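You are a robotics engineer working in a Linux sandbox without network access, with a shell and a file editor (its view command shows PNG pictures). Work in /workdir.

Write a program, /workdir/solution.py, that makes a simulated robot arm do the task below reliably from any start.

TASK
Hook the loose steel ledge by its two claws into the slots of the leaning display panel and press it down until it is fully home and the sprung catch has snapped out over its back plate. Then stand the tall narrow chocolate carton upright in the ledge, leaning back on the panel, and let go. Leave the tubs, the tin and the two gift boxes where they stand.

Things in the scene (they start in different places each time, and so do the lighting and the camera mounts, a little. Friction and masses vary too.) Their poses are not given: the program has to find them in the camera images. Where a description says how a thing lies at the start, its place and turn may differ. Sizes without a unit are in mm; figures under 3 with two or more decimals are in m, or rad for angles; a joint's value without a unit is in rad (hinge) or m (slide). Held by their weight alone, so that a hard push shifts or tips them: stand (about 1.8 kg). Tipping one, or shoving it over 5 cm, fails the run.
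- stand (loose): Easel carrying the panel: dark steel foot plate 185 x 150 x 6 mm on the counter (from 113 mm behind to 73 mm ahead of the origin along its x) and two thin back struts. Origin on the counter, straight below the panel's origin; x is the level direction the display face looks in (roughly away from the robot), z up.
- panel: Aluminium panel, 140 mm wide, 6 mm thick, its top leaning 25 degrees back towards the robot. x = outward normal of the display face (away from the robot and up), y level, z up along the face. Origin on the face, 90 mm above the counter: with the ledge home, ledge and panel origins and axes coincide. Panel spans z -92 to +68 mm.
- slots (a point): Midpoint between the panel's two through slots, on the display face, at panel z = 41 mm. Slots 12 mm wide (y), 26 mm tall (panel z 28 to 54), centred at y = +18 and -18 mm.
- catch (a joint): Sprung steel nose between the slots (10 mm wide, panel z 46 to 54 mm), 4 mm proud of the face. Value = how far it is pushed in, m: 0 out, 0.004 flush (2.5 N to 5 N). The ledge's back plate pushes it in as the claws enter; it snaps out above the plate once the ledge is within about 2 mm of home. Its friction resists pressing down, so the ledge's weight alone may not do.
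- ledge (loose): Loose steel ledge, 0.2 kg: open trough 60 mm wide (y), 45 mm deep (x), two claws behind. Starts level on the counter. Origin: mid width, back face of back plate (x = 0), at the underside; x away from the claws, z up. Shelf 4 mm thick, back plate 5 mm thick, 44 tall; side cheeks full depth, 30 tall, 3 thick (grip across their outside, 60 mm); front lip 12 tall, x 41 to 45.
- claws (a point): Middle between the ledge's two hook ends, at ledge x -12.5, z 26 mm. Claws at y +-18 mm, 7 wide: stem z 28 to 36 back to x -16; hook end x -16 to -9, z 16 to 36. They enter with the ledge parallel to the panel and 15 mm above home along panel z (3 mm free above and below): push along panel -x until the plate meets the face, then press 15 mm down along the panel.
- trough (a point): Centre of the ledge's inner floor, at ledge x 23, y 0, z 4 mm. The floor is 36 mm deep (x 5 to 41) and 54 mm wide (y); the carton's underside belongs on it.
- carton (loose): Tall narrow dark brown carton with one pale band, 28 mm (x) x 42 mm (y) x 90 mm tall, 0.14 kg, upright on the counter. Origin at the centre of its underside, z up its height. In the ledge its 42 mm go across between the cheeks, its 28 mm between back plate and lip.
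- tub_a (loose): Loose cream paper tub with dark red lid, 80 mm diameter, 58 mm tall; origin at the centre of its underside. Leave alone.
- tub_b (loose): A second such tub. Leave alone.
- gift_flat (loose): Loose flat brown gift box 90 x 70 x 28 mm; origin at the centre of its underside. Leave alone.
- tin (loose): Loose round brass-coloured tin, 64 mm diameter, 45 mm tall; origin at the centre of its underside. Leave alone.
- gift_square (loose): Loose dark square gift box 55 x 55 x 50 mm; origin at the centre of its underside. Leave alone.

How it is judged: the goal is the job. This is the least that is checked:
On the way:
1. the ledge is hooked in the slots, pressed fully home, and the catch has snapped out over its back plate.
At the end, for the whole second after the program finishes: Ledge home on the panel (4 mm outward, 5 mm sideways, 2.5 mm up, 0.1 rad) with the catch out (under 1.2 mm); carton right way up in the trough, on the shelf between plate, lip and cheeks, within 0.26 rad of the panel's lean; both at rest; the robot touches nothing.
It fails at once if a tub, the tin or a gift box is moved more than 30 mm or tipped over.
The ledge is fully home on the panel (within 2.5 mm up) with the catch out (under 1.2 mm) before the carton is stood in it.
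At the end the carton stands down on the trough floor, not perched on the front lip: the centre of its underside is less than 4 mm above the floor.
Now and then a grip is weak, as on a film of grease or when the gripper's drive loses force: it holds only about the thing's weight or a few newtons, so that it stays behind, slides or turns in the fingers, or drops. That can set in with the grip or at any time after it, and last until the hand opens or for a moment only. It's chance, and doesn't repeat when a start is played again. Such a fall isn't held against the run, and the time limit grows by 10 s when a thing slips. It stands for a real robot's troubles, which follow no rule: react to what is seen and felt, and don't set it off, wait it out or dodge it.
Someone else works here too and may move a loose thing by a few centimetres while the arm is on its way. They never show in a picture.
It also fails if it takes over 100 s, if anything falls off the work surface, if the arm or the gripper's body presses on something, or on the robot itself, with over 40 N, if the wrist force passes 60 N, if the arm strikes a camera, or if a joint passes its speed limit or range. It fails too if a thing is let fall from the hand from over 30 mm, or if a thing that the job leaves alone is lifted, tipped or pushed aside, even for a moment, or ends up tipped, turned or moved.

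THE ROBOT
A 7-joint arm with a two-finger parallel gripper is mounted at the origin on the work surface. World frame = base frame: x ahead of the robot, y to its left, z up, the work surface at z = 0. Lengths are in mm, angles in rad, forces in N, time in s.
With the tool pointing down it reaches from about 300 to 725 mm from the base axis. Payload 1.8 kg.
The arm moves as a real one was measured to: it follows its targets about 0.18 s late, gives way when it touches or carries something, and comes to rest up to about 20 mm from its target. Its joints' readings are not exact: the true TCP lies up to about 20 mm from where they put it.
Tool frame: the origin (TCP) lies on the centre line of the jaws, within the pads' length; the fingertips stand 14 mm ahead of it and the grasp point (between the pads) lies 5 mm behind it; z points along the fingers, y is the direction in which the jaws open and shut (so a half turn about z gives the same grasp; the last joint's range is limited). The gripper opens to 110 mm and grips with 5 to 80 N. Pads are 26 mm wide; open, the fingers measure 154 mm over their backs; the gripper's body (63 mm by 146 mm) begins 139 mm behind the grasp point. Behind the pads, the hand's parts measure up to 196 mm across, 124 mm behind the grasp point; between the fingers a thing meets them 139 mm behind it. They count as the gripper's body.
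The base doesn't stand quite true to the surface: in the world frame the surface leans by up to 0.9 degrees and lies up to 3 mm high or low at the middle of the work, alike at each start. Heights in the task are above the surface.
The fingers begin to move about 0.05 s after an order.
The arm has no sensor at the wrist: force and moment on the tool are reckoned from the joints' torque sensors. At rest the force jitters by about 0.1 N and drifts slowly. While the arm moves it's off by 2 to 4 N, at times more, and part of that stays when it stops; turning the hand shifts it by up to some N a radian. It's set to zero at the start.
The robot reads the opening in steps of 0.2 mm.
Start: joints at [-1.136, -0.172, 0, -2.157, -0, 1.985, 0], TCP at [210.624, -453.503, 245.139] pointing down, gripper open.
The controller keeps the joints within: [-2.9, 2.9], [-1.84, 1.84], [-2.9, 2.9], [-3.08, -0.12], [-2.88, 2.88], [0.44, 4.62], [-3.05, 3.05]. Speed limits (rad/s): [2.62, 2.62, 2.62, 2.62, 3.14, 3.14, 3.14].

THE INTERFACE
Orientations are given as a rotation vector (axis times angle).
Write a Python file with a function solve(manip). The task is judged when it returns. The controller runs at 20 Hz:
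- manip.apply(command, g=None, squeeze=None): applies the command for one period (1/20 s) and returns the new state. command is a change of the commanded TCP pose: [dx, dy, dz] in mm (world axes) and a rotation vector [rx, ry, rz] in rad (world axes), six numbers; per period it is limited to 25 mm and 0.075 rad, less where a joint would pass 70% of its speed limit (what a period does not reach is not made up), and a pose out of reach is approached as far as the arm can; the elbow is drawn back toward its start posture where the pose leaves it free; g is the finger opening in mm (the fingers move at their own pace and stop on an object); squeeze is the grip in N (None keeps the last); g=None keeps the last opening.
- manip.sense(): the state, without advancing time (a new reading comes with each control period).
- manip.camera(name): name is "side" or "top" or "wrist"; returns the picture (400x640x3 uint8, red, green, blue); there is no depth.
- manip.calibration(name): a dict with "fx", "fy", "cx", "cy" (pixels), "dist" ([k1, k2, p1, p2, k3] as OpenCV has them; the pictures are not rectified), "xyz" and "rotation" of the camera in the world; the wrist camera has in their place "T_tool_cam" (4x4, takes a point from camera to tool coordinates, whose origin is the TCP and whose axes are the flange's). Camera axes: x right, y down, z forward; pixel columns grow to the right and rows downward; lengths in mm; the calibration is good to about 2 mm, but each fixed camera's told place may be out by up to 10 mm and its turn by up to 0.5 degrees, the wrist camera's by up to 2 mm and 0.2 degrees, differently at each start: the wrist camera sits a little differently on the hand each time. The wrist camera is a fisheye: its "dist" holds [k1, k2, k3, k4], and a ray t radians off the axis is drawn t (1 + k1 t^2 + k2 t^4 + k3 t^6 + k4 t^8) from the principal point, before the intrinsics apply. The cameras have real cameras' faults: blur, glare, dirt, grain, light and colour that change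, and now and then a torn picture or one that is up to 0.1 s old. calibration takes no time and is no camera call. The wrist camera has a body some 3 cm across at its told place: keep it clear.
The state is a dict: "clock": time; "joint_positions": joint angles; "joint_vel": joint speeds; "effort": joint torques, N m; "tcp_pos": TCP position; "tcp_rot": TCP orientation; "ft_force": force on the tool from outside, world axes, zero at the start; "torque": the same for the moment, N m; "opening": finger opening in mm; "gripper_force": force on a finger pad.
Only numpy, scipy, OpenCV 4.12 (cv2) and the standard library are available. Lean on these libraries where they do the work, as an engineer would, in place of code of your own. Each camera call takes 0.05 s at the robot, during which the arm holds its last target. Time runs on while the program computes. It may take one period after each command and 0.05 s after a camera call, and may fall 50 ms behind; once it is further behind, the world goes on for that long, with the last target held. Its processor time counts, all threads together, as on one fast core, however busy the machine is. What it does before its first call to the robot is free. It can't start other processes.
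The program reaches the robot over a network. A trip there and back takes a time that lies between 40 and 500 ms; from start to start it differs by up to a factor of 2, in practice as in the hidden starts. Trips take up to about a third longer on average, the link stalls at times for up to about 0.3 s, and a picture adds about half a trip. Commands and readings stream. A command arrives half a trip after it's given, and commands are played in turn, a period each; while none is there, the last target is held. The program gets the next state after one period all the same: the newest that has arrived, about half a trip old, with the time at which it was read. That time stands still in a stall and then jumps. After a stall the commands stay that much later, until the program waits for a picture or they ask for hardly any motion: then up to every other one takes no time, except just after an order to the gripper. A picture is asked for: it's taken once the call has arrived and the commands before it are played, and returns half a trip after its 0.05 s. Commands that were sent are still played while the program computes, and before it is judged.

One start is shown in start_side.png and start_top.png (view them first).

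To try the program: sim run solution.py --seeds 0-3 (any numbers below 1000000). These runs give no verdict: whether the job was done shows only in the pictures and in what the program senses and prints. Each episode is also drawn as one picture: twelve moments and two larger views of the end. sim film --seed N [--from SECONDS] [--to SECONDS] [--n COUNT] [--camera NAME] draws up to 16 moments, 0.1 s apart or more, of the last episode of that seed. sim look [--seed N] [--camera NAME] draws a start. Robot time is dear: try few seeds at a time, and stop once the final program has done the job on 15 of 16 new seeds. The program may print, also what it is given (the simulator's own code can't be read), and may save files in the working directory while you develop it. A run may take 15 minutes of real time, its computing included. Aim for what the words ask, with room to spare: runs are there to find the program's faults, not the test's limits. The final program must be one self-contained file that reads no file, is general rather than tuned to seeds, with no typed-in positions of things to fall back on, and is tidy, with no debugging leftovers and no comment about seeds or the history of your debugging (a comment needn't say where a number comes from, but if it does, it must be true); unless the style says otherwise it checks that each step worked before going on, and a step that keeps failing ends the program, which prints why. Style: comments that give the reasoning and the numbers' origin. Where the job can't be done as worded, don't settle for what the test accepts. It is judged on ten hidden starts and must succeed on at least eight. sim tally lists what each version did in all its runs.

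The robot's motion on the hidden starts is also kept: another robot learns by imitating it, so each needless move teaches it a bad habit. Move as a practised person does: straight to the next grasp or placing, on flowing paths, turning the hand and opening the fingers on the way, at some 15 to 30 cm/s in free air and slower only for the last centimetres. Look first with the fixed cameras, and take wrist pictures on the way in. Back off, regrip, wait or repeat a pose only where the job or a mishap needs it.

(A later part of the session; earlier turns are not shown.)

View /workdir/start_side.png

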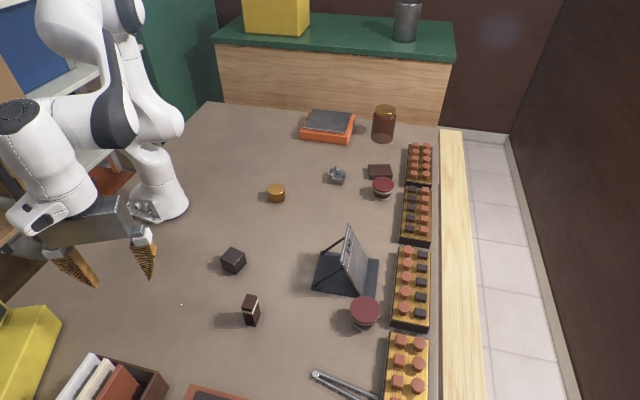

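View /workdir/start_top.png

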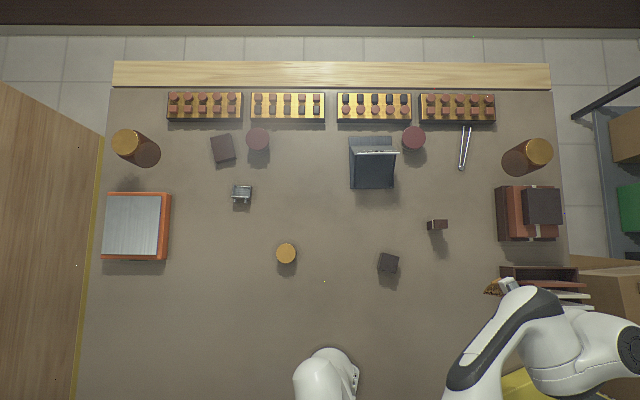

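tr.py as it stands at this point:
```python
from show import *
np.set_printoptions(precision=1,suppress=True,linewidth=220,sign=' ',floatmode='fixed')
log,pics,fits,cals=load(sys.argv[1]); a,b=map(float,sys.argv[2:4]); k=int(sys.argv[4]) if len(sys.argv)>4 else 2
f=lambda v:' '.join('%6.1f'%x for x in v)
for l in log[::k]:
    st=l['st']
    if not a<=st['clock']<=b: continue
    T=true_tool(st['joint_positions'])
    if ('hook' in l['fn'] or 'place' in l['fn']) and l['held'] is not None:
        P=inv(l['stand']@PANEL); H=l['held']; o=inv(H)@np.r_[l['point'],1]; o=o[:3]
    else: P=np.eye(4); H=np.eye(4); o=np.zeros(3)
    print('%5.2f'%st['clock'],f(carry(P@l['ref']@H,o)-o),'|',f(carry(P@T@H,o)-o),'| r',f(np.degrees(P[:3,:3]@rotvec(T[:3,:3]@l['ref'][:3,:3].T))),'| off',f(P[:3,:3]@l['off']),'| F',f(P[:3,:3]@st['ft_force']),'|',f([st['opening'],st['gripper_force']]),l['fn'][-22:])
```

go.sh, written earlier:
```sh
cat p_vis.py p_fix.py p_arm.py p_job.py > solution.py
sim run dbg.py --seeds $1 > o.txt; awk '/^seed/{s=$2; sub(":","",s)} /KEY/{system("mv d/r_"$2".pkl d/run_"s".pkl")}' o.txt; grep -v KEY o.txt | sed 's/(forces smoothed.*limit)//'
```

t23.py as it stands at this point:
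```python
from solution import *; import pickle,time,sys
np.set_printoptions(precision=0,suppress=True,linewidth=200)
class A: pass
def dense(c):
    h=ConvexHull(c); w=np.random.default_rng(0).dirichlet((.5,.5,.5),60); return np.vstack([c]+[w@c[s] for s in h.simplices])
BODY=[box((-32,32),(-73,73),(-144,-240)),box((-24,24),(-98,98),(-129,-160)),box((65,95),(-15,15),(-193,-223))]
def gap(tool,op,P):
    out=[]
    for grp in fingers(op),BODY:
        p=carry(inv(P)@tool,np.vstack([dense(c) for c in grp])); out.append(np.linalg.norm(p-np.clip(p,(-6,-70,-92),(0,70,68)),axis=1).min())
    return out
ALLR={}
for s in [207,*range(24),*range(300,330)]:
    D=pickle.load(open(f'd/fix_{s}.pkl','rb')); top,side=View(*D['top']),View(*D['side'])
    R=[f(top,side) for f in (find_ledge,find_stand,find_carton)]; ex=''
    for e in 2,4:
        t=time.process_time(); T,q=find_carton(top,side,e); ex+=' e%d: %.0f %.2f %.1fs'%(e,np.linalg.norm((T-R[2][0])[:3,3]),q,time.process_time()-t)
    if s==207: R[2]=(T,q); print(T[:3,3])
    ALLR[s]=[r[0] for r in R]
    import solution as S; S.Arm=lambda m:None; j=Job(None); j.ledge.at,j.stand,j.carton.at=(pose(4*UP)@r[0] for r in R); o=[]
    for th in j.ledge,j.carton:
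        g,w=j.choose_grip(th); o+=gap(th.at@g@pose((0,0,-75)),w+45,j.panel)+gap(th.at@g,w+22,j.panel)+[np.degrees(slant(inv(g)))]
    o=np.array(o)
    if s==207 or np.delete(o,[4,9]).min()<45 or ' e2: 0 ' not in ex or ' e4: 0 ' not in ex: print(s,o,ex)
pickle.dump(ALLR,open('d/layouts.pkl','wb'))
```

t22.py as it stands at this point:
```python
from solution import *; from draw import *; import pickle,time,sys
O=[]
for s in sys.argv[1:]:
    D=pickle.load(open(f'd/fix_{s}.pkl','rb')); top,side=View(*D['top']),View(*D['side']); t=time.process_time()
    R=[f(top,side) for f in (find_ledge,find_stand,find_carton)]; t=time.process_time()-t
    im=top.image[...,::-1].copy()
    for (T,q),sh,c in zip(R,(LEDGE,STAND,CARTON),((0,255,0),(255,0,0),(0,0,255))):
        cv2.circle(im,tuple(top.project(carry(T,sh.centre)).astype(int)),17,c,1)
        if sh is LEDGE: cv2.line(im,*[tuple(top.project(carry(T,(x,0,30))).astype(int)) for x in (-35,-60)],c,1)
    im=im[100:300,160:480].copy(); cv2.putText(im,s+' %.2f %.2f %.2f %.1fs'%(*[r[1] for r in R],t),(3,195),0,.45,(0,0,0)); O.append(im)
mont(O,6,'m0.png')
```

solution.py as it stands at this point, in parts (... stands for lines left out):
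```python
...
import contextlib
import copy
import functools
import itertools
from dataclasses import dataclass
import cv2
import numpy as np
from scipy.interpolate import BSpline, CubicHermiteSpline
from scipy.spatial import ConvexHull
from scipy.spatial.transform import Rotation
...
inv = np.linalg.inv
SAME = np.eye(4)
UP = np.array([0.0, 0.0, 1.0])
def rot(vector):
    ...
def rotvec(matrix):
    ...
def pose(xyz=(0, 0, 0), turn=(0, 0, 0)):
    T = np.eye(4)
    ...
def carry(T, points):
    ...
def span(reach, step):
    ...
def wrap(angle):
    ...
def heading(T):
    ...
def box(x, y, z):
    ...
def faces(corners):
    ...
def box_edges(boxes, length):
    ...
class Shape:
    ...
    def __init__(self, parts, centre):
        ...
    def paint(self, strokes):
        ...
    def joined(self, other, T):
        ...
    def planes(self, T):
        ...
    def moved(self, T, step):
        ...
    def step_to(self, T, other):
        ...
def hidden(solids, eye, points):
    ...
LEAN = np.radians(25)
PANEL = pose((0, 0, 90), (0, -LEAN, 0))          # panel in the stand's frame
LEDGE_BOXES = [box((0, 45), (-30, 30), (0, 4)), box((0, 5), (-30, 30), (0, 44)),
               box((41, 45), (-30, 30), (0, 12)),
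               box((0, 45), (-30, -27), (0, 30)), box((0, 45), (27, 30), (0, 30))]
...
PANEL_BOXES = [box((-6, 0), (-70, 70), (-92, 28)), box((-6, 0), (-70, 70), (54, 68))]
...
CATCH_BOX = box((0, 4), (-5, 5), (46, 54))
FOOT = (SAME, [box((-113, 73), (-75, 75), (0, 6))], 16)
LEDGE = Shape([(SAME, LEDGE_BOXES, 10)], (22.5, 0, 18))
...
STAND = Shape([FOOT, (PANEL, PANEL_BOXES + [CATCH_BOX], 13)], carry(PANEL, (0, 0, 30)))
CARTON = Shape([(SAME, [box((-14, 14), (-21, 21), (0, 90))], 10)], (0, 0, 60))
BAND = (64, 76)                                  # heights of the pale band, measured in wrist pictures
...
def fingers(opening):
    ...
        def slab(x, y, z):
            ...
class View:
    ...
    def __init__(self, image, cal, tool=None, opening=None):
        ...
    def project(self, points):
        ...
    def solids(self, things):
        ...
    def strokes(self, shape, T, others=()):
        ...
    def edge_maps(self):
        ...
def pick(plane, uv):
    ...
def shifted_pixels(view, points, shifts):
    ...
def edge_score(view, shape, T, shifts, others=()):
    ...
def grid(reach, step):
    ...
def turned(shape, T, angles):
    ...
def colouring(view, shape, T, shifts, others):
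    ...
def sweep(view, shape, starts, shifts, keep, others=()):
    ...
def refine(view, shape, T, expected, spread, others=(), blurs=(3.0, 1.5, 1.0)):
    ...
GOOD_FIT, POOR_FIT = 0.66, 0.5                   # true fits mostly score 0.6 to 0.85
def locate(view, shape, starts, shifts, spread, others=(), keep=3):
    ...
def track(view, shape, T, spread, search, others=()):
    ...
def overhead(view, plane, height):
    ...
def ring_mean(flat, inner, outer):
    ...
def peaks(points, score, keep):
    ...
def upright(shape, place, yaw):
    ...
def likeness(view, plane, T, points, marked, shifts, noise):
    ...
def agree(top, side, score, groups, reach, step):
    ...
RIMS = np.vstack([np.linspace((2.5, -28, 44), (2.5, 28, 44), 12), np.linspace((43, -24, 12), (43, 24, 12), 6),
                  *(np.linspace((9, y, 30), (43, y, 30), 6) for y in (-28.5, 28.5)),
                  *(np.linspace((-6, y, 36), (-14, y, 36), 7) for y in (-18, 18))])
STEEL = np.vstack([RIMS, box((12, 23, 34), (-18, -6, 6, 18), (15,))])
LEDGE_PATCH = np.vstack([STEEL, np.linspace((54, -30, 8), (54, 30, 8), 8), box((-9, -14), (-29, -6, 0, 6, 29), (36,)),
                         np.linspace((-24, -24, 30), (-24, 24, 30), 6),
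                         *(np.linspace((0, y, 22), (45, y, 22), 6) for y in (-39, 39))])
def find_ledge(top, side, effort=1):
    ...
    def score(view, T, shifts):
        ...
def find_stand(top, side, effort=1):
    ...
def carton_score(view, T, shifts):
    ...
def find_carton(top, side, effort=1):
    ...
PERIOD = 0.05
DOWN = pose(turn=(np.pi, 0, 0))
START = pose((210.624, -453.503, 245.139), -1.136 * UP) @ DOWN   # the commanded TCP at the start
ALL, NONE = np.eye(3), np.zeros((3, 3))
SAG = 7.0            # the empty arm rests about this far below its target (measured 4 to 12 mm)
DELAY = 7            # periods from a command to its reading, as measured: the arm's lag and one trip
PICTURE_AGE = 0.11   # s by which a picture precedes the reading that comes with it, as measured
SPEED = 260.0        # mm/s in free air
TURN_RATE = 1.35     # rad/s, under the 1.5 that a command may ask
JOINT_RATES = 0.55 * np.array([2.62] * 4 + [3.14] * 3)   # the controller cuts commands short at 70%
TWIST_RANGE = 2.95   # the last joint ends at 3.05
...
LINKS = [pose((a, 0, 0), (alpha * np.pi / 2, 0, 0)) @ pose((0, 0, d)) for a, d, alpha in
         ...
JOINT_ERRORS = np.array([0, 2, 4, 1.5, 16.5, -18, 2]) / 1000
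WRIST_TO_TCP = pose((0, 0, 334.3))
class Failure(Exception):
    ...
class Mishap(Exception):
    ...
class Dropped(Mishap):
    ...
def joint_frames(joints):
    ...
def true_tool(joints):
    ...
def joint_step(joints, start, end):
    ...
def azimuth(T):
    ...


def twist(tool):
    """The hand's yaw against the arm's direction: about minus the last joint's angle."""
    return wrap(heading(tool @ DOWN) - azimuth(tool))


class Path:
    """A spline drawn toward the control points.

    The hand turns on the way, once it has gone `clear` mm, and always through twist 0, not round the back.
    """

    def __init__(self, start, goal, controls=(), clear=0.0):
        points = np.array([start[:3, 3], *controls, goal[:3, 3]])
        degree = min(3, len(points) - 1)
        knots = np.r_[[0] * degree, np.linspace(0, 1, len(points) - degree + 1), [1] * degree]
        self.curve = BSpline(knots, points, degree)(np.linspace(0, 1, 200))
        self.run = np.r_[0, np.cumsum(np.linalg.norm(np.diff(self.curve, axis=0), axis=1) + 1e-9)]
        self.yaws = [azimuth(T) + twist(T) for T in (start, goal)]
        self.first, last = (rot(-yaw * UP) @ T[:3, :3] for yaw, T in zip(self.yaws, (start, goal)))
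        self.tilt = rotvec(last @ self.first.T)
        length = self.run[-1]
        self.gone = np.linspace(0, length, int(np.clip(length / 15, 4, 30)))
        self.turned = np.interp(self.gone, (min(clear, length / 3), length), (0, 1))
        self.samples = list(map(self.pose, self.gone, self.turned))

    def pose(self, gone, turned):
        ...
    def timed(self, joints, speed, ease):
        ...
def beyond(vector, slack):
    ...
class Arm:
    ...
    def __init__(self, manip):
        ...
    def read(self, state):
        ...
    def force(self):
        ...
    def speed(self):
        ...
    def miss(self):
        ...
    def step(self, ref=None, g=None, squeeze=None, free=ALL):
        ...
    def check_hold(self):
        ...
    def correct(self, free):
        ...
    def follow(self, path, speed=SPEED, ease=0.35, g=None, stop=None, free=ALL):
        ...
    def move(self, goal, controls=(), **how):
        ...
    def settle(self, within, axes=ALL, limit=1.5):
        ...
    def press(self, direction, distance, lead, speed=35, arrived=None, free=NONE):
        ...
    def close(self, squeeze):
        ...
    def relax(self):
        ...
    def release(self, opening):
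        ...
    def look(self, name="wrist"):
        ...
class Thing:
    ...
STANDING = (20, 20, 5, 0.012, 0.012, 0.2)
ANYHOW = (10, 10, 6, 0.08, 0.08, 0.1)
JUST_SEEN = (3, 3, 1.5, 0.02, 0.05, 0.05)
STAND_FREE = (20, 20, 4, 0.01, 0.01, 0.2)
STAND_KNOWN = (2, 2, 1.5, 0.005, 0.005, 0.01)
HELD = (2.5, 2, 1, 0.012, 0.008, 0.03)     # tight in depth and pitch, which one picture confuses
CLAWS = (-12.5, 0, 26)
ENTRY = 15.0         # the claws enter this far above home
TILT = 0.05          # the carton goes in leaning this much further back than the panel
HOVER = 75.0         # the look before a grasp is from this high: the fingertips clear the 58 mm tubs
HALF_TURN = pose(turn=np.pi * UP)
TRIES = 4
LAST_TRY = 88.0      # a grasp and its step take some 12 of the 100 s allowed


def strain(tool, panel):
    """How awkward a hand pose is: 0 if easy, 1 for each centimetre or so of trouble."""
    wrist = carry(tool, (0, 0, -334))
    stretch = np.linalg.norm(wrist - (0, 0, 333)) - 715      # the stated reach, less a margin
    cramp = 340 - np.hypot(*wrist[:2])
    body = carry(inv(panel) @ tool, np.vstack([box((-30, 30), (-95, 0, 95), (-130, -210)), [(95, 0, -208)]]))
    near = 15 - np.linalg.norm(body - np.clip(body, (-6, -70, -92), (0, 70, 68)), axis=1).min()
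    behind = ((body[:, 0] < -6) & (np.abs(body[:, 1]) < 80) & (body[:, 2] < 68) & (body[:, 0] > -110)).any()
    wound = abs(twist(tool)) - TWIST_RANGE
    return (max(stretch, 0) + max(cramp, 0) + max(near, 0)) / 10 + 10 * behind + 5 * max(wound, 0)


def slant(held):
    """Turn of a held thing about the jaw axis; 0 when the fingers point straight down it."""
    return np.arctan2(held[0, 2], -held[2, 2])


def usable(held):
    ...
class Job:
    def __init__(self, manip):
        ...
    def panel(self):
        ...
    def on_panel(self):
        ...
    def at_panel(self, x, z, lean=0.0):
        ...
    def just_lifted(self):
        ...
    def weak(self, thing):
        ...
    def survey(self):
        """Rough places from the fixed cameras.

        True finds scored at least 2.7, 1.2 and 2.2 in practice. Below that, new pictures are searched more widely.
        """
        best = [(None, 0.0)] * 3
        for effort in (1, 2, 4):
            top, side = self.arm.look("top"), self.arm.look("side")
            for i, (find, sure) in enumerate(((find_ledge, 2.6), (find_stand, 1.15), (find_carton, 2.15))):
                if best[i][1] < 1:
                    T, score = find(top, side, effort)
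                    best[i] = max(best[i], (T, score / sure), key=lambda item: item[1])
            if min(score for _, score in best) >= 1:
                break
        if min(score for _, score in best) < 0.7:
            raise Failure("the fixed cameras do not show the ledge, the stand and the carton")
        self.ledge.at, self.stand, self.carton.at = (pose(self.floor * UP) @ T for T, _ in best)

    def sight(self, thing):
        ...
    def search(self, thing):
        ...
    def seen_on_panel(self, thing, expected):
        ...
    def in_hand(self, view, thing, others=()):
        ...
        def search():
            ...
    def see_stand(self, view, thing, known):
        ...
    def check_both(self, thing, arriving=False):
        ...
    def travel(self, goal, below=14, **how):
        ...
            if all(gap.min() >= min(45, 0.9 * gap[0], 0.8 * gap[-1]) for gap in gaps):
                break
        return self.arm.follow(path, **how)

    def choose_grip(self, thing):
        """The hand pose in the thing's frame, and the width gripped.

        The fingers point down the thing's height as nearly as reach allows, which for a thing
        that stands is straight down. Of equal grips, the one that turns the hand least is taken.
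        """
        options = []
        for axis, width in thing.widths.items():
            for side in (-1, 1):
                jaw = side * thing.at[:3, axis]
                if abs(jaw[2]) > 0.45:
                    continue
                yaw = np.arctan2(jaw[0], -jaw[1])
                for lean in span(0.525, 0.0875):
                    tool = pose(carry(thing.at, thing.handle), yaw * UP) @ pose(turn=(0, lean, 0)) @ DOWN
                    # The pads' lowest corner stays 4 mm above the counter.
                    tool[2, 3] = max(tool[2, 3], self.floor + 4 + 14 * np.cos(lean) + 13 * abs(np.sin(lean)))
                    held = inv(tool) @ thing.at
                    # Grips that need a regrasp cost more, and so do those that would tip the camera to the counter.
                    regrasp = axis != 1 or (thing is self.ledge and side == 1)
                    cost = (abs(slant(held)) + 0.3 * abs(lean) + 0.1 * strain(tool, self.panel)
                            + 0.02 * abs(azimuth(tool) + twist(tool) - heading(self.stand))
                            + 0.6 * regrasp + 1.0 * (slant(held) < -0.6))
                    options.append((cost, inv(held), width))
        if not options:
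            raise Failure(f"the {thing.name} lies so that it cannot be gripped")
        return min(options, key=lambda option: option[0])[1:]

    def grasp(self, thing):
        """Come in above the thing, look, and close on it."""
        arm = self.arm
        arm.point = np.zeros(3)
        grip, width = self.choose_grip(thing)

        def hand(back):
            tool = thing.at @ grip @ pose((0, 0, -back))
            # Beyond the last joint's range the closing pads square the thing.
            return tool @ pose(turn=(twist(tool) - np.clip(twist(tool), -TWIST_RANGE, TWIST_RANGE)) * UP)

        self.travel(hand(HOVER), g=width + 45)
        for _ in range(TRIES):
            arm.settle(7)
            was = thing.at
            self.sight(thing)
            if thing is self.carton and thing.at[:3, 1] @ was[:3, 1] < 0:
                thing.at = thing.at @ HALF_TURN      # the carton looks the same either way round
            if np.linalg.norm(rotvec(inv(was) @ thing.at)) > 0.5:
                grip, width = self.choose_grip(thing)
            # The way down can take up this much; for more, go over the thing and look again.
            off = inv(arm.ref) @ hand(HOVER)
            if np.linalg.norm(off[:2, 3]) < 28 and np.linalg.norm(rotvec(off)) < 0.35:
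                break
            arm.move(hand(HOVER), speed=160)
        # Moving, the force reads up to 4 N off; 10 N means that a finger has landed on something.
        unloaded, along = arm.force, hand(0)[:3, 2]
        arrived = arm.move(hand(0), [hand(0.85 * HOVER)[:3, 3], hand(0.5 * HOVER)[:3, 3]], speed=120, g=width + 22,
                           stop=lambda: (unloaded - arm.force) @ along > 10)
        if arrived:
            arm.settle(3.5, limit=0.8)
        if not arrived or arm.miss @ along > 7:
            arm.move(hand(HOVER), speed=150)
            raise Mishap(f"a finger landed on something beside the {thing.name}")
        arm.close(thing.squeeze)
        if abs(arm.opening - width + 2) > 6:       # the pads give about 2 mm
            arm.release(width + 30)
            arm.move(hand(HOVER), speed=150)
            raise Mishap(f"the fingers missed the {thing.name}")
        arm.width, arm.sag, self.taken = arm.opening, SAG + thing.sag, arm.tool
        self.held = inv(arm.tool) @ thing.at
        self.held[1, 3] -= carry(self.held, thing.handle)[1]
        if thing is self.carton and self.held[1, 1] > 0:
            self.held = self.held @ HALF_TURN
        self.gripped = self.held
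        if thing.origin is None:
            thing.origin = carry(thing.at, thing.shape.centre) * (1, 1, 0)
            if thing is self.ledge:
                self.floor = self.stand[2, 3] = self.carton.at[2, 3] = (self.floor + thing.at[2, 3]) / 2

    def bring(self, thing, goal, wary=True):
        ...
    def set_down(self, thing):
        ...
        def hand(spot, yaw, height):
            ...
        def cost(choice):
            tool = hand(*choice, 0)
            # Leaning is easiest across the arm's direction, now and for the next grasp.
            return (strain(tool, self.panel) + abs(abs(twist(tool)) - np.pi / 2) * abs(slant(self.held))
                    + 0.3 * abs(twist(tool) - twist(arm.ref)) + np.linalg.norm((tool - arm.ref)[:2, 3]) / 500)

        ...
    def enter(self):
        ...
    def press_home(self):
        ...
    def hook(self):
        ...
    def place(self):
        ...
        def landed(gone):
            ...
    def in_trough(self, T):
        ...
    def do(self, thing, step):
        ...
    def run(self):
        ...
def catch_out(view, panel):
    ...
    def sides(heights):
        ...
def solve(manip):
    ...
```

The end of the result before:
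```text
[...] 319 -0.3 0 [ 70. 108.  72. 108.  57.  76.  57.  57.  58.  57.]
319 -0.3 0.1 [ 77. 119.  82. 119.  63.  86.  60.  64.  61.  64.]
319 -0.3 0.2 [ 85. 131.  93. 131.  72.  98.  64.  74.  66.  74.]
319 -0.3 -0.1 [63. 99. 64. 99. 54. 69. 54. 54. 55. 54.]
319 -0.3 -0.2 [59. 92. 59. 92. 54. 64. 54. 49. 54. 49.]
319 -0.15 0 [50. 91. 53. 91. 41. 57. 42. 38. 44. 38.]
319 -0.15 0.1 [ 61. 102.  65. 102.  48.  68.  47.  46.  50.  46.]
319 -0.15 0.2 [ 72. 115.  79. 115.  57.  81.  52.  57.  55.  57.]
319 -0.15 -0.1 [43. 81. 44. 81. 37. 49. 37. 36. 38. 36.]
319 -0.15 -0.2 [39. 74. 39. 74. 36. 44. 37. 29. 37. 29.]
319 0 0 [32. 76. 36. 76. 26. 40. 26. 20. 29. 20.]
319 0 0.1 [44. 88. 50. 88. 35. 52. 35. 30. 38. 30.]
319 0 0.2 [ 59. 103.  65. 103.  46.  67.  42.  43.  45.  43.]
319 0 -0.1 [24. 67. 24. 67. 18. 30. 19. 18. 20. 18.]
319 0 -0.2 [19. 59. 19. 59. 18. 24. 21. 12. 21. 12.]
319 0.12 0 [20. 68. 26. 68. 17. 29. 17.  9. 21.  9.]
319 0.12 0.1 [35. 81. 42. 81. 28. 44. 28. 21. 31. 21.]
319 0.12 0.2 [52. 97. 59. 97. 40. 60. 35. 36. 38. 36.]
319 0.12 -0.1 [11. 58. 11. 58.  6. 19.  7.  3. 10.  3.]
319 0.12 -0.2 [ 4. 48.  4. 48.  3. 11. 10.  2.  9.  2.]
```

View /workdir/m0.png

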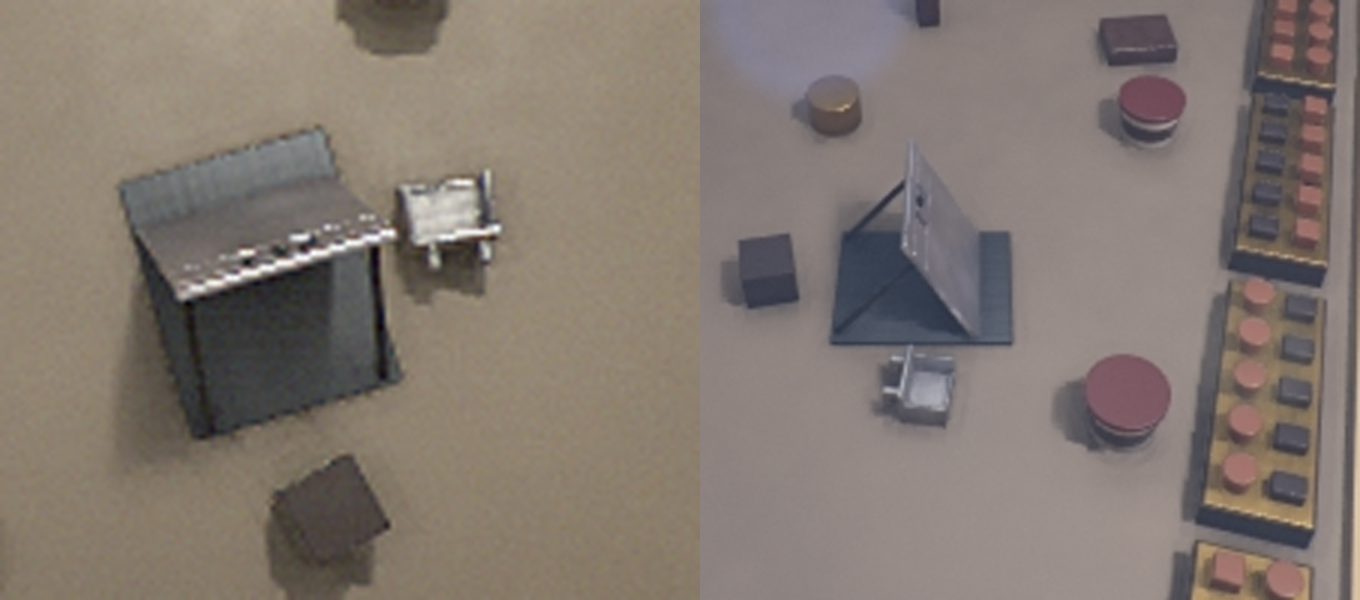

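```bash
cd /workdir && cat > ed11.py <<'E'
def rep(a,b):
    global s
    assert s.count(a)==1,(s.count(a),a); s=s.replace(a,b)
s=open('p_job.py').read()
a=s.index('def strain('); b=s.index('def slant(')
s=s[:a]+'''# The hand as boxes in the tool frame (low corner, high corner, room wanted around it): fingertips and
# fingers when open for the ledge, their mounts, the body and the camera.
HAND = [((-13, -53, -30), (13, 53, 14), 12), ((-15, -72, -85), (15, 72, -30), 15),
        ((-24, -98, -160), (24, 98, -85), 22), ((-32, -73, -240), (32, 73, -144), 22),
        ((32, -20, -225), (100, 20, -190), 22)]
# What the hand may strike, in the stand's frame: the panel's rim, and the struts as the pictures show them.
RIM = np.vstack([carry(PANEL, box((-3,), (-70, 70), range(-92, 69, 10))),
                 carry(PANEL, box((-3,), range(-60, 61, 10), (68,))),
                 *(np.linspace((-25, y, 130), (-108, y, 6), 15) for y in (-62, 62))])


def strain(tool, stand):
    """How awkward a hand pose is: 0 if easy, 1 for each centimetre too far or too near, 3 if too close to the stand."""
    wrist = carry(tool, (0, 0, -334))
    stretch = np.linalg.norm(wrist - (0, 0, 333)) - 715      # the stated reach, less a margin
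    cramp = 340 - np.hypot(*wrist[:2])
    rim = carry(inv(tool) @ stand, RIM)
    near = max(room - np.linalg.norm(rim - np.clip(rim, low, high), axis=1).min() for low, high, room in HAND)
    wound = abs(twist(tool)) - TWIST_RANGE
    return (max(stretch, 0) + max(cramp, 0) + 3 * max(near, 0)) / 10 + 5 * max(wound, 0)


'''+s[b:]
rep('''"""How awkward a hand pose is: 0 if easy, 1 for each centimetre too far or too near, 3 if too close to the stand."""''','''"""How awkward a hand pose is: 0 if easy, 1 a centimetre out of reach, 3 a centimetre too near the stand."""''')
s=s.replace('strain(tool, self.panel)','strain(tool, self.stand)')
rep('''        The fingers point down the thing's height as nearly as reach allows, which for a thing
        that stands is straight down. Of equal grips, the one that turns the hand least is taken.''',
'''        The fingers point down the thing's height as nearly as reach and the stand allow, which is
        mostly straight down. Of equal grips, the one that turns the hand least is taken.''')
rep('''                    regrasp = axis != 1 or (thing is self.ledge and side == 1)
''','''                    regrasp = not (usable(held) or (thing is self.carton and usable(held @ HALF_TURN)))
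                    turning = abs(bearing(tool) - bearing(self.arm.ref)) + abs(bearing(tool) - heading(self.stand))
''')
rep('''                            + 0.02 * abs(azimuth(tool) + twist(tool) - heading(self.stand))
                            + 0.6 * regrasp + 1.0 * (slant(held) < -0.6))''','''                            + 0.02 * turning + 0.6 * regrasp + 1.0 * (slant(held) < -0.6))''')
rep('''            if thing is self.carton and thing.at[:3, 1] @ was[:3, 1] < 0:
                thing.at = thing.at @ HALF_TURN      # the carton looks the same either way round
            if np.linalg.norm(rotvec(inv(was) @ thing.at)) > 0.5:
                grip, width = self.choose_grip(thing)
''','''            grip, width = self.choose_grip(thing)
''')
rep('''            was = thing.at
            self.sight''','''            self.sight''')
rep("for effort in (1, 2, 4):","for effort in (1, 4, 4):")
open('p_job.py','w').write(s)
s=open('p_arm.py').read()
rep('''class Path:''','''def bearing(tool):
    """The hand's yaw, counted on past a half turn as the joints count it."""
    return azimuth(tool) + twist(tool)


class Path:''')
rep("[azimuth(T) + twist(T) for T in (start, goal)]","[bearing(start), bearing(goal)]")
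open('p_arm.py','w').write(s)
E
python ed11.py; cat p_vis.py p_fix.py p_arm.py p_job.py > solution.py; cat > t25.py <<'E'
exec(open('t23.py').read().split('ALLR={}')[0])
import solution as S
R=pickle.load(open('d/layouts.pkl','rb')); rng=np.random.default_rng(1)
for s,r in R.items():
    S.Arm=lambda m:A(); j=Job(None); j.ledge.at,j.stand,j.carton.at=(pose(4*UP)@x for x in r); o=[]; fl=''
    for th,ref in (j.ledge,START),(j.carton,j.panel@pose((20,0,20))@DOWN):
        j.arm.ref=ref; t=time.process_time(); g,w=j.choose_grip(th); t=time.process_time()-t
        o+=gap(th.at@g@pose((0,0,-75)),w+45,j.panel)+gap(th.at@g,w+22,j.panel)+[np.degrees(slant(inv(g)))]
        if w==28 or (th is j.ledge and not usable(inv(g))): fl+=' REGRASP'
        j.arm.ref=th.at@g@pose((0,0,-75)); at=th.at
        for k in range(8):
            th.at=turned(th.shape,pose((*rng.normal(0,15,2),0))@at,[rng.normal(0,.15)])[0]; g2,w2=j.choose_grip(th)
            if np.linalg.norm(rotvec(inv(g)@g2))>.5: fl+=' flip-%s(%.2f)'%(th.name,twist(at@g))
    o=np.array(o)
    if fl or np.delete(o,[4,9]).min()<45 or abs(o[[4,9]]).max()>1: print(s,o,fl,'%.0f ms'%(t*1e3))
E
python t25.py
```

```text
319 [ 32.  76.  26.  20.   0. 100. 136.  81.  77.  -0.]  13 ms
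324 [ 38.  81.  26.  26.   5. 260. 274. 253. 248.   0.]  8 ms
326 [  0.  72.   0.   0.  -0. 314. 320. 317. 300.   0.]  7 ms
```

```bash
cd /workdir && python - <<'E'
s=open('p_job.py').read()
s=s.replace('''    near = max(room - np.linalg.norm(rim - np.clip(rim, low, high), axis=1).min() for low, high, room in HAND)
''','''    near = sum(max(room - np.linalg.norm(rim - np.clip(rim, low, high), axis=1).min(), 0) for low, high, room in HAND)
''').replace('3 * max(near, 0)','3 * near')
open('p_job.py','w').write(s)
E
cat p_vis.py p_fix.py p_arm.py p_job.py > solution.py; python t25.py; cat > t26.py <<'E'
exec(open('t23.py').read().split('ALLR={}')[0])
L,St,C=pickle.load(open('d/layouts.pkl','rb'))[326]; P=St@PANEL
for lean in span(.35,.0875):
    t=L@pose((20,0,20),(0,lean,0))@DOWN; rim=carry(inv(t)@St,RIM)
    print('%.2f %.2f %.1f'%(lean,slant(inv(t)@L),strain(t,St)),np.array([np.linalg.norm(rim-np.clip(rim,lo,hi),axis=1).min() for lo,hi,_ in HAND]),np.array([gap(t@pose((0,0,-b)),op,P) for b,op in ((75,105),(35,82),(0,82))]).ravel())
E
python t26.py
```

```text
319 [ 32.  76.  26.  20.   0. 100. 136.  81.  77.  -0.]  12 ms
324 [ 38.  81.  26.  26.   5. 260. 274. 253. 248.   0.]  11 ms
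326 [  6.  88.   0.  27. -15. 314. 320. 317. 300.   0.]  12 ms
-0.35 0.35 13.5 [25.  0.  0. 14. 76.] [ 5. 73.  0. 33.  0.  0.]
-0.26 0.26 12.8 [24.  4.  0. 12. 77.] [ 0. 71.  0. 31.  0.  0.]
-0.17 0.17 14.2 [22.  0.  0. 12. 80.] [ 0. 71.  0. 31.  0.  0.]
-0.09 0.09 14.0 [21.  0.  0. 12. 85.] [ 0. 71.  0. 31.  0.  0.]
0.00 -0.00 13.6 [20.  0.  0. 14. 92.] [ 0. 72.  0. 32.  0.  0.]
0.09 -0.09 12.9 [ 19.   0.   0.  16. 101.] [ 0. 75.  0. 35.  0.  6.]
0.17 -0.17 11.1 [ 18.   0.   0.  23. 110.] [ 2. 80.  0. 42.  0. 17.]
0.26 -0.26 10.2 [ 18.   0.   3.  33. 120.] [ 6. 87.  3. 51.  0. 27.]
0.35 -0.35 8.7 [ 18.   0.   8.  44. 130.] [10. 96.  6. 62.  0. 37.]
```

```bash
cd /workdir && sh go.sh 326-326; sh go.sh 207-207 | grep -v STAND; python tr.py 326 2 8 4
```

```text
seed 326: ran (29.77 s, 1.05 s of it while the program computed)
  peaks : {'wrist_N': 13.6, 'joint_speed': 0.35}
  printed:
          find_ledge [ 535.9 -216.4] 3.56
          find_stand [532.2 -76.5] 1.44
          find_carton [386. 368.] 2.87
      3.9 2 LEDGE [ 535.7 -224.1    5.8] [ 0.5 -0.   7.1] q=0.75 100ms 
      9.9 3 LEDGE [568.4 -67.3 166.3] [22.2 -0.5 15.8] q=0.55 124ms held [-17.6   2.3  27.9] -15.3
     10.0 3 STAND [535.8 -85.9   8.6] [ 0.4 -0.1 14.3] q=0.79 85ms rel [62.3  9.7 45.4] [0.2 2.7 1.5]
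     11.9 4 LEDGE [550.5 -82.2 119.9] [22.9  0.1 14.1] q=0.59 113ms held [-17.6   2.3  27.9] -15.2
     11.9 4 STAND [535.4 -85.8   7.6] [ 0.4 -0.  14.4] q=0.75 23ms rel [24.2 -0.3 13.2] [ 0.1  1.9 -0.3]
     14.8 5 LEDGE [535.9 -84.5  95.7] [24.3 -0.5 14.3] q=0.63 142ms held [-16.6   2.4  27. ] -15.6
     14.8 5 STAND [535.8 -85.4   5.5] [ 0.9 -0.1 14.6] q=0.77 15ms rel [ 1.7  0.8 -0.5] [-0.5  0.8 -0.1]
          catch_out True
     18.6 6 CARTON [387.5 359.5   7.4] [ 0.7  0.2 24.4] q=0.82 84ms 
     23.6 7 CARTON [542.5 -79.1 168.7] [26.8  1.2 15.4] q=0.72 12ms held [ 5.1  1.  69.1] -2.5
     23.6 7 STAND [535.3 -86.4   5.4] [ 1.2 -0.2 14.7] q=0.73 17ms rel [41.9  4.7 61.2] [ 1.5 -1.8 -0. ]
     26.5 8 CARTON [555.8 -84.1 107.9] [27.7 -0.9 14.6] q=0.70 21ms held [ 4.4  1.5 68.5] -2.0
     26.6 8 STAND [535.5 -84.9   4.5] [ 1.1 -0.1 14.6] q=0.64 196ms rel [25.2 -4.4  2.7] [-0.7 -2.8  0.4]
     28.4 9 CARTON [556.8 -84.4 111. ] [29.1 -0.7 14.4] q=0.73 11ms 
    Done: the ledge is home and the carton stands in it.
seed 326 drawn, picture: /workdir/pics/film_119_326.png
1 run
seed 207: ran (31.67 s, 2.12 s of it while the program computed)
  peaks : {'wrist_N': 9.89, 'joint_speed': 0.5}; upsets: ['ledge was moved 16 mm at 3.4 s']
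  printed:
          find_ledge [ 430.5 -307.3] 3.85
          find_stand [704.6  64.9] 1.21
          find_carton [ 372. -131.] 1.64
          find_carton [627. 266.] 2.38
      5.1 4 LEDGE [ 459.1 -311.4    4.1] [  -0.1    0.2 -124.2] q=0.77 113ms 
      6.3 5 LEDGE [ 459.2 -311.1    4.4] [  -0.2    0.3 -124. ] q=0.76 107ms 
     11.7 6 LEDGE [739.1  63.6 167.7] [22.9  0.   3.4] q=0.70 11ms held [-19.9  -1.1  19.3] -0.3
     13.9 7 LEDGE [738.5  61.6 124.2] [23.5 -0.2  2.5] q=0.71 15ms held [-20.   -1.2  19.5] -0.3
     18.0 8 LEDGE [720.3  61.8  99.2] [24.7  0.1  1.6] q=0.62 148ms held [-20.2  -1.2  19.5] -0.2
          catch_out True
     20.9 9 CARTON [640.4 264.1   9.1] [  0.1   0.2 106.6] q=0.74 77ms 
     25.4 10 CARTON [737.1  60.2 168.7] [26.2 -0.2  1.4] q=0.72 11ms held [-1.9 -1.1 69. ] 1.0
     28.5 11 CARTON [737.8  62.1 110.6] [27.3  0.6  1.7] q=0.73 13ms held [-2.1 -1.1 68.9] 1.2
     30.3 12 CARTON [737.   61.7 111.4] [27.   0.4  2.1] q=0.76 13ms 
    Done: the ledge is home and the carton stands in it.
seed 207 drawn, picture: /workdir/pics/film_120_207.png
1 run
 2.02  372.1 -341.9  189.8 |  309.6 -378.8  211.7 | r   -1.5   -1.9  -14.3 | off   -0.1   -0.2   -1.7 | F   -0.6    2.0   -0.3 |  105.0    0.0 grasp/travel/follow
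 2.20  413.5 -314.6  174.3 |  344.1 -353.4  200.6 | r   -1.1   -2.7  -15.9 | off    0.0   -0.3   -1.4 | F   -0.1    0.1   -0.4 |  105.0    0.0 grasp/travel/follow
 2.41  454.7 -287.5  157.8 |  386.3 -325.7  186.3 | r   -0.8   -3.1  -15.6 | off    0.1   -0.3   -1.3 | F    0.0    0.7   -0.1 |  105.0    0.0 grasp/travel/follow
 2.62  495.6 -260.7  140.1 |  430.1 -298.1  169.6 | r   -0.6   -3.5  -15.2 | off    0.1   -0.4   -1.1 | F    0.2    2.6    0.0 |  105.0    0.0 grasp/travel/follow
 2.82  535.4 -234.5  120.8 |  471.2 -271.5  152.3 | r   -0.3   -3.8  -15.0 | off    0.2   -0.4   -1.0 | F   -1.0    1.1    1.3 |  105.0    0.0 grasp/travel/follow
 3.02  564.9 -215.1  103.9 |  510.5 -244.7  134.6 | r    0.1   -3.5  -12.8 | off    0.2   -0.5   -0.9 | F   -3.5    3.6    0.9 |  105.0    0.0 grasp/travel/follow
 3.21  574.3 -208.9   97.6 |  540.0 -230.9  124.4 | r   -0.6   -1.8   -6.4 | off    0.2   -0.6   -0.9 | F   -1.4    1.3    1.7 |  105.0    0.0 grasp/travel/follow
 3.41  574.6 -208.7   97.3 |  570.3 -207.3  104.9 | r    0.2   -1.6   -2.2 | off   -0.0   -0.9   -1.3 | F   -0.7    7.0    2.0 |  105.0    1.5 grasp/settle
 3.62  574.6 -208.7   97.3 |  579.0 -204.9   93.4 | r    0.1   -1.1   -0.7 | off   -0.0   -1.8   -1.9 | F   -0.5    5.0    2.6 |  105.0    0.1 grasp/settle
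 4.12  574.1 -210.5   95.4 |  577.1 -214.2   93.5 | r   -0.6   -0.8   -0.1 | off   -0.9   -0.9   -0.7 | F   -0.3    4.9    0.2 |   98.1    0.0 grasp/move/follow
 4.31  570.4 -216.7   82.1 |  577.0 -213.3   93.3 | r   -0.6   -0.7    0.6 | off   -2.1    0.1   -0.5 | F   -0.8    4.1   -1.2 |   82.3    0.0 grasp/move/follow
 4.51  564.5 -220.0   60.0 |  574.9 -214.9   91.8 | r   -0.6   -0.5    1.4 | off   -2.9    0.7   -0.4 | F   -0.8    4.8    0.2 |   82.1    0.0 grasp/move/follow
 4.71  558.7 -221.2   38.5 |  564.9 -219.7   79.4 | r   -0.4    0.5    1.6 | off   -2.7    1.1   -0.6 | F   -2.3    3.4    1.3 |   82.1    0.0 grasp/move/follow
 4.83  555.7 -221.6   27.1 |  560.4 -222.0   65.9 | r   -0.3    0.6    1.8 | off   -2.0    1.4   -0.8 | F   -1.8    3.0    0.8 |   82.1    0.0 grasp/move/follow
 5.12  555.4 -221.6   26.0 |  556.1 -225.8   37.6 | r   -0.1    0.6    1.3 | off   -1.5    1.9   -1.1 | F    1.9    4.9    3.7 |   82.1    1.6 grasp/settle
 5.29  555.4 -221.6   26.0 |  556.8 -226.3   34.2 | r   -0.0    0.4    1.0 | off   -1.0    3.1   -1.4 | F   -1.1    4.2    2.6 |   82.1    1.3 grasp/settle
 5.52  555.4 -221.6   26.0 |  557.0 -226.2   34.0 | r   -0.2    0.5    0.9 | off   -1.3    4.4   -2.7 | F   -1.6    1.9    2.4 |   82.1    1.4 grasp/settle
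 5.71  555.4 -221.6   26.0 |  557.4 -225.9   33.6 | r   -0.4    0.4    0.9 | off   -2.1    5.8   -4.1 | F   -1.5    1.1    3.4 |   81.9    1.7 grasp/settle
 5.92  555.4 -221.6   26.0 |  558.1 -225.6   32.1 | r   -0.5    0.2    0.8 | off   -3.0    7.2   -5.5 | F    0.3    1.4    5.0 |   81.9    2.3 grasp/settle
 6.10  555.4 -221.6   26.0 |  558.8 -225.4   30.8 | r   -0.6    0.1    0.8 | off   -3.3    7.6   -5.8 | F   -0.0   -0.4    6.3 |   81.9    2.8 grasp/close
 6.32  555.4 -221.6   26.0 |  557.7 -219.1   27.6 | r   -0.3    0.2    0.8 | off   -3.3    7.6   -5.8 | F    0.3    3.3    7.6 |   57.7   50.0 grasp/close
 6.51  -66.3 -145.9  -72.9 |  -64.6 -144.1  -76.3 | r    0.0    0.3    0.8 | off   -4.5    7.7   -4.9 | F    3.5    3.0    4.8 |   57.7   50.0 er/bring/travel/follow
 6.72  -55.2 -145.5  -49.6 |  -64.6 -144.1  -76.2 | r   -0.0    0.8    0.5 | off   -5.5    7.0   -4.6 | F    2.9    4.5    2.6 |   57.7   50.0 er/bring/travel/follow
 6.92  -34.2 -143.5   -6.8 |  -64.7 -144.0  -75.5 | r   -0.1    2.3   -0.5 | off   -5.6    6.4   -4.1 | F   -1.2    2.5   -2.2 |   57.7   50.0 er/bring/travel/follow
 7.12  -10.9 -139.9   39.2 |  -53.9 -145.7  -60.5 | r   -0.5    3.6   -1.5 | off   -5.0    5.4   -3.5 | F   -1.9    4.6   -3.9 |   57.7   50.0 er/bring/travel/follow
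 7.32   13.1 -134.7   84.7 |  -27.8 -145.7  -14.7 | r   -0.7    4.0   -1.7 | off   -4.3    4.5   -2.8 | F   -1.8    4.5   -2.8 |   57.7   50.0 er/bring/travel/follow
 7.52   37.8 -127.2  129.4 |   -0.4 -142.0   40.5 | r   -0.9    3.9   -1.7 | off   -3.7    3.8   -2.3 | F   -0.1    4.5   -3.2 |   57.7   50.0 er/bring/travel/follow
 7.72   63.8 -116.1  172.7 |   20.6 -134.4   89.1 | r   -1.0    4.0   -1.7 | off   -3.1    3.2   -1.9 | F   -2.4    5.4   -3.5 |   57.7   50.0 er/bring/travel/follow
 7.89   91.7  -97.7  212.0 |   39.7 -126.4  128.2 | r   -1.1    4.5   -1.9 | off   -2.7    2.6   -1.5 | F   -2.3    5.4   -1.9 |   57.7   50.0 er/bring/travel/follow
```

```bash
cd /workdir && python tr.py 207 13.8 18.3 3; awk 'length>120{print FILENAME": "FNR": "length}' solution.py; python -m pyflakes solution.py; sed -n '/the arm$/,/^class Path/p' solution.py | head -70; grep -n -i "seed\|debug\|todo" solution.py
```

```text
14.04   23.8   -0.2   14.7 |   25.9   -1.8   13.7 | r   -0.4    1.5    0.3 | off   -0.5    1.8    4.4 | F   -3.3    2.5   -1.4 |   57.9   49.8 hook/enter/move/follow
14.20   22.0    0.0   15.0 |   25.3   -1.6   13.3 | r   -0.4    1.6    0.3 | off   -0.5    2.3    4.8 | F   -4.2    2.4   -1.6 |   57.9   49.8 hook/enter/settle
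14.35   22.0    0.0   15.0 |   24.6   -0.9   13.3 | r   -0.4    1.5    0.3 | off   -0.4    2.7    5.2 | F   -2.2   -0.7   -3.2 |   57.9   49.8 hook/enter/settle
14.47   22.0    0.0   15.0 |   23.6    0.4   13.7 | r   -0.4    1.5    0.4 | off   -0.4    2.8    5.7 | F   -4.0    1.7   -2.6 |   57.9   49.8 hook/enter/settle
14.64   22.0    0.0   15.0 |   23.8    2.0   15.0 | r   -0.3    1.4    0.3 | off   -0.8    2.3    6.0 | F   -3.7    1.0   -2.5 |   57.9   49.8 hook/enter/settle
14.80   22.0    0.0   15.0 |   24.0    1.7   15.8 | r   -0.4    1.4    0.2 | off   -1.5    1.7    5.8 | F   -4.6    0.2   -2.4 |   57.9   49.8 hook/enter/settle
14.94   22.0    0.0   15.0 |   23.3    0.4   15.9 | r   -0.4    1.4   -0.0 | off   -2.2    1.2    5.5 | F   -2.7    1.1   -1.2 |   57.9   49.8 hook/enter/settle
15.10   18.5    0.0   15.0 |   21.9   -1.0   15.2 | r   -0.5    1.4   -0.2 | off   -2.3    1.3    5.3 | F   -3.8    1.1   -1.6 |   57.9   49.8 hook/enter/press
15.25   13.3   -0.0   15.0 |   20.7   -1.5   14.3 | r   -0.5    1.4   -0.3 | off   -2.3    1.7    5.3 | F   -5.1    0.7   -2.3 |   57.9   49.8 hook/enter/press
15.38    8.0    0.0   15.0 |   19.5   -1.0   13.7 | r   -0.5    1.4   -0.2 | off   -2.3    2.2    5.6 | F   -3.3    0.6   -3.8 |   57.9   49.8 hook/enter/press
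15.55    2.8    0.0   15.0 |   15.3    0.5   13.3 | r   -0.5    1.4   -0.0 | off   -2.3    2.4    6.1 | F   -3.5    1.0   -2.4 |   57.9   49.8 hook/enter/press
15.69   -2.0    0.0   15.0 |   10.5    1.5   13.7 | r   -0.4    1.4    0.1 | off   -2.3    2.1    6.6 | F   -3.4   -1.1   -3.6 |   57.9   49.8 hook/enter/press
15.84   -6.1    0.0   15.0 |    5.3    1.4   14.7 | r   -0.5    1.4    0.2 | off   -2.3    1.7    6.9 | F   -3.3    0.2   -2.8 |   57.9   49.8 hook/enter/press
16.00   -5.4    0.0    9.1 |    4.0    1.1   15.6 | r   -0.4    0.9    0.1 | off   -2.3    1.5    7.0 | F   -1.0    0.6   -5.8 |   57.9   49.8 hook/press_home/press
16.15   -4.3   -0.0    0.1 |    2.8    1.0   15.6 | r   -0.3    0.5    0.1 | off   -2.3    1.5    7.0 | F   -0.9    1.3   -5.2 |   57.9   49.8 hook/press_home/press
16.29   -3.2   -0.0   -8.8 |    3.3    1.0   15.4 | r   -0.3    0.3    0.1 | off   -2.3    1.5    7.0 | F   -0.3    0.1   -2.7 |   57.9   49.8 hook/press_home/press
16.35   -2.9    0.0  -11.5 |    3.3    1.0   15.4 | r   -0.3    0.3    0.1 | off   -2.3    1.5    6.9 | F   -0.3    0.3   -2.0 |   57.9   49.8 hook/press_home/press
16.60   -2.9    0.0  -11.5 |    2.4    0.3   10.6 | r   -0.3    0.2    0.1 | off   -2.3    1.5    6.9 | F   -0.0    1.1    1.8 |   57.9   49.8 hook/press_home/press
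16.75   -2.0    0.0  -18.8 |    1.7   -0.1    6.8 | r   -0.3    0.1    0.1 | off   -2.3    1.5    6.9 | F    1.2    1.4    0.0 |   57.9   49.8 hook/press_home/press
16.90   -1.8    0.0  -20.9 |    1.6   -0.2    5.3 | r   -0.3   -0.0    0.1 | off   -2.3    1.5    6.9 | F   -0.7    0.9   -0.7 |   57.9   49.8 hook/press_home/press
17.04   -1.7    0.0  -21.4 |    1.6   -0.2    5.1 | r   -0.3   -0.0    0.1 | off   -2.3    1.5    6.9 | F    0.1    1.0    0.5 |   57.9   49.8 hook/press_home/press
17.20   -1.6   -0.0  -22.1 |    1.5   -0.3    3.2 | r   -0.3   -0.1    0.0 | off   -2.3    1.5    6.9 | F    1.2    0.5    1.2 |   57.9   49.8 hook/press_home/press
17.35   -1.1   -0.0  -26.2 |    0.3   -0.4   -0.5 | r   -0.3    0.0   -0.1 | off   -2.3    1.5    6.9 | F   -6.6    1.0    8.8 |   57.9   49.9 hook/press_home/press
18.05   -1.0   -0.2  -23.3 |    0.2   -0.4   -0.3 | r   -0.3    0.0   -0.3 | off   -2.3    1.5    6.9 | F   -7.0    1.9   10.2 |   57.9   49.9 ease/relax/move/follow
18.22    0.0   -0.4   -3.6 |    0.2   -0.4   -0.3 | r   -0.3    0.0   -0.3 | off   -2.3    1.5    6.9 | F   -7.0    2.0   10.2 |   57.9   49.9 ease/relax/move/follow
# ---------------------------------------------------------------- the arm

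PERIOD = 0.05
DOWN = pose(turn=(np.pi, 0, 0))
START = pose((210.624, -453.503, 245.139), -1.136 * UP) @ DOWN   # the commanded TCP at the start
ALL, NONE = np.eye(3), np.zeros((3, 3))
SAG = 7.0            # the empty arm rests about this far below its target (measured 4 to 12 mm)
DELAY = 7            # periods from a command to its reading, as measured: the arm's lag and one trip
PICTURE_AGE = 0.11   # s by which a picture precedes the reading that comes with it, as measured
SPEED = 260.0        # mm/s in free air
TURN_RATE = 1.35     # rad/s, under the 1.5 that a command may ask
JOINT_RATES = 0.55 * np.array([2.62] * 4 + [3.14] * 3)   # the controller cuts commands short at 70%
TWIST_RANGE = 2.95   # the last joint ends at 3.05

# The arm's links (a, d, alpha: Franka's published values, which reproduce the TCP readings), and the
# errors of the joints' readings, fitted so that wrist pictures of a thing agree from pose to pose.
LINKS = [pose((a, 0, 0), (alpha * np.pi / 2, 0, 0)) @ pose((0, 0, d)) for a, d, alpha in
         ((0, 333, 0), (0, 0, -1), (0, 316, 1), (82.5, 0, 1), (-82.5, 384, -1), (0, 0, 1), (88, 0, 1))]
JOINT_ERRORS = np.array([0, 2, 4, 1.5, 16.5, -18, 2]) / 1000
WRIST_TO_TCP = pose((0, 0, 334.3))


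class Failure(Exception):
    """A step has kept failing."""


class Mishap(Exception):
    """A step went wrong in a way that taking hold afresh may mend."""


class Dropped(Mishap):
    """The fingers have closed on nothing."""


def joint_frames(joints):
    steps = [link @ pose(turn=angle * UP) for link, angle in zip(LINKS, joints + JOINT_ERRORS)]
    return np.array(list(itertools.accumulate(steps, np.matmul)))


def true_tool(joints):
    return joint_frames(joints)[-1] @ WRIST_TO_TCP


def joint_step(joints, start, end):
    """The least joint motion that makes a small move of the hand."""
    frames = joint_frames(joints)
    axes, tcp = frames[:, :3, 2], (frames[-1] @ WRIST_TO_TCP)[:3, 3]
    jacobian = np.hstack([np.cross(axes, tcp - frames[:, :3, 3]), axes]).T
    return np.linalg.lstsq(jacobian, np.r_[(end - start)[:3, 3], rotvec(end @ inv(start))], rcond=None)[0]


def azimuth(T):
    return np.arctan2(T[1, 3], T[0, 3])


def twist(tool):
    """The hand's yaw against the arm's direction: about minus the last joint's angle."""
    return wrap(heading(tool @ DOWN) - azimuth(tool))


def bearing(tool):
    """The hand's yaw, counted on past a half turn as the joints count it."""
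    return azimuth(tool) + twist(tool)


class Path:
    sag: float           # how far its weight lowers the arm
    rests: tuple         # turns that lay it on its other stable faces
    home: tuple          # where it belongs, in the panel's frame
    at: np.ndarray = None
```

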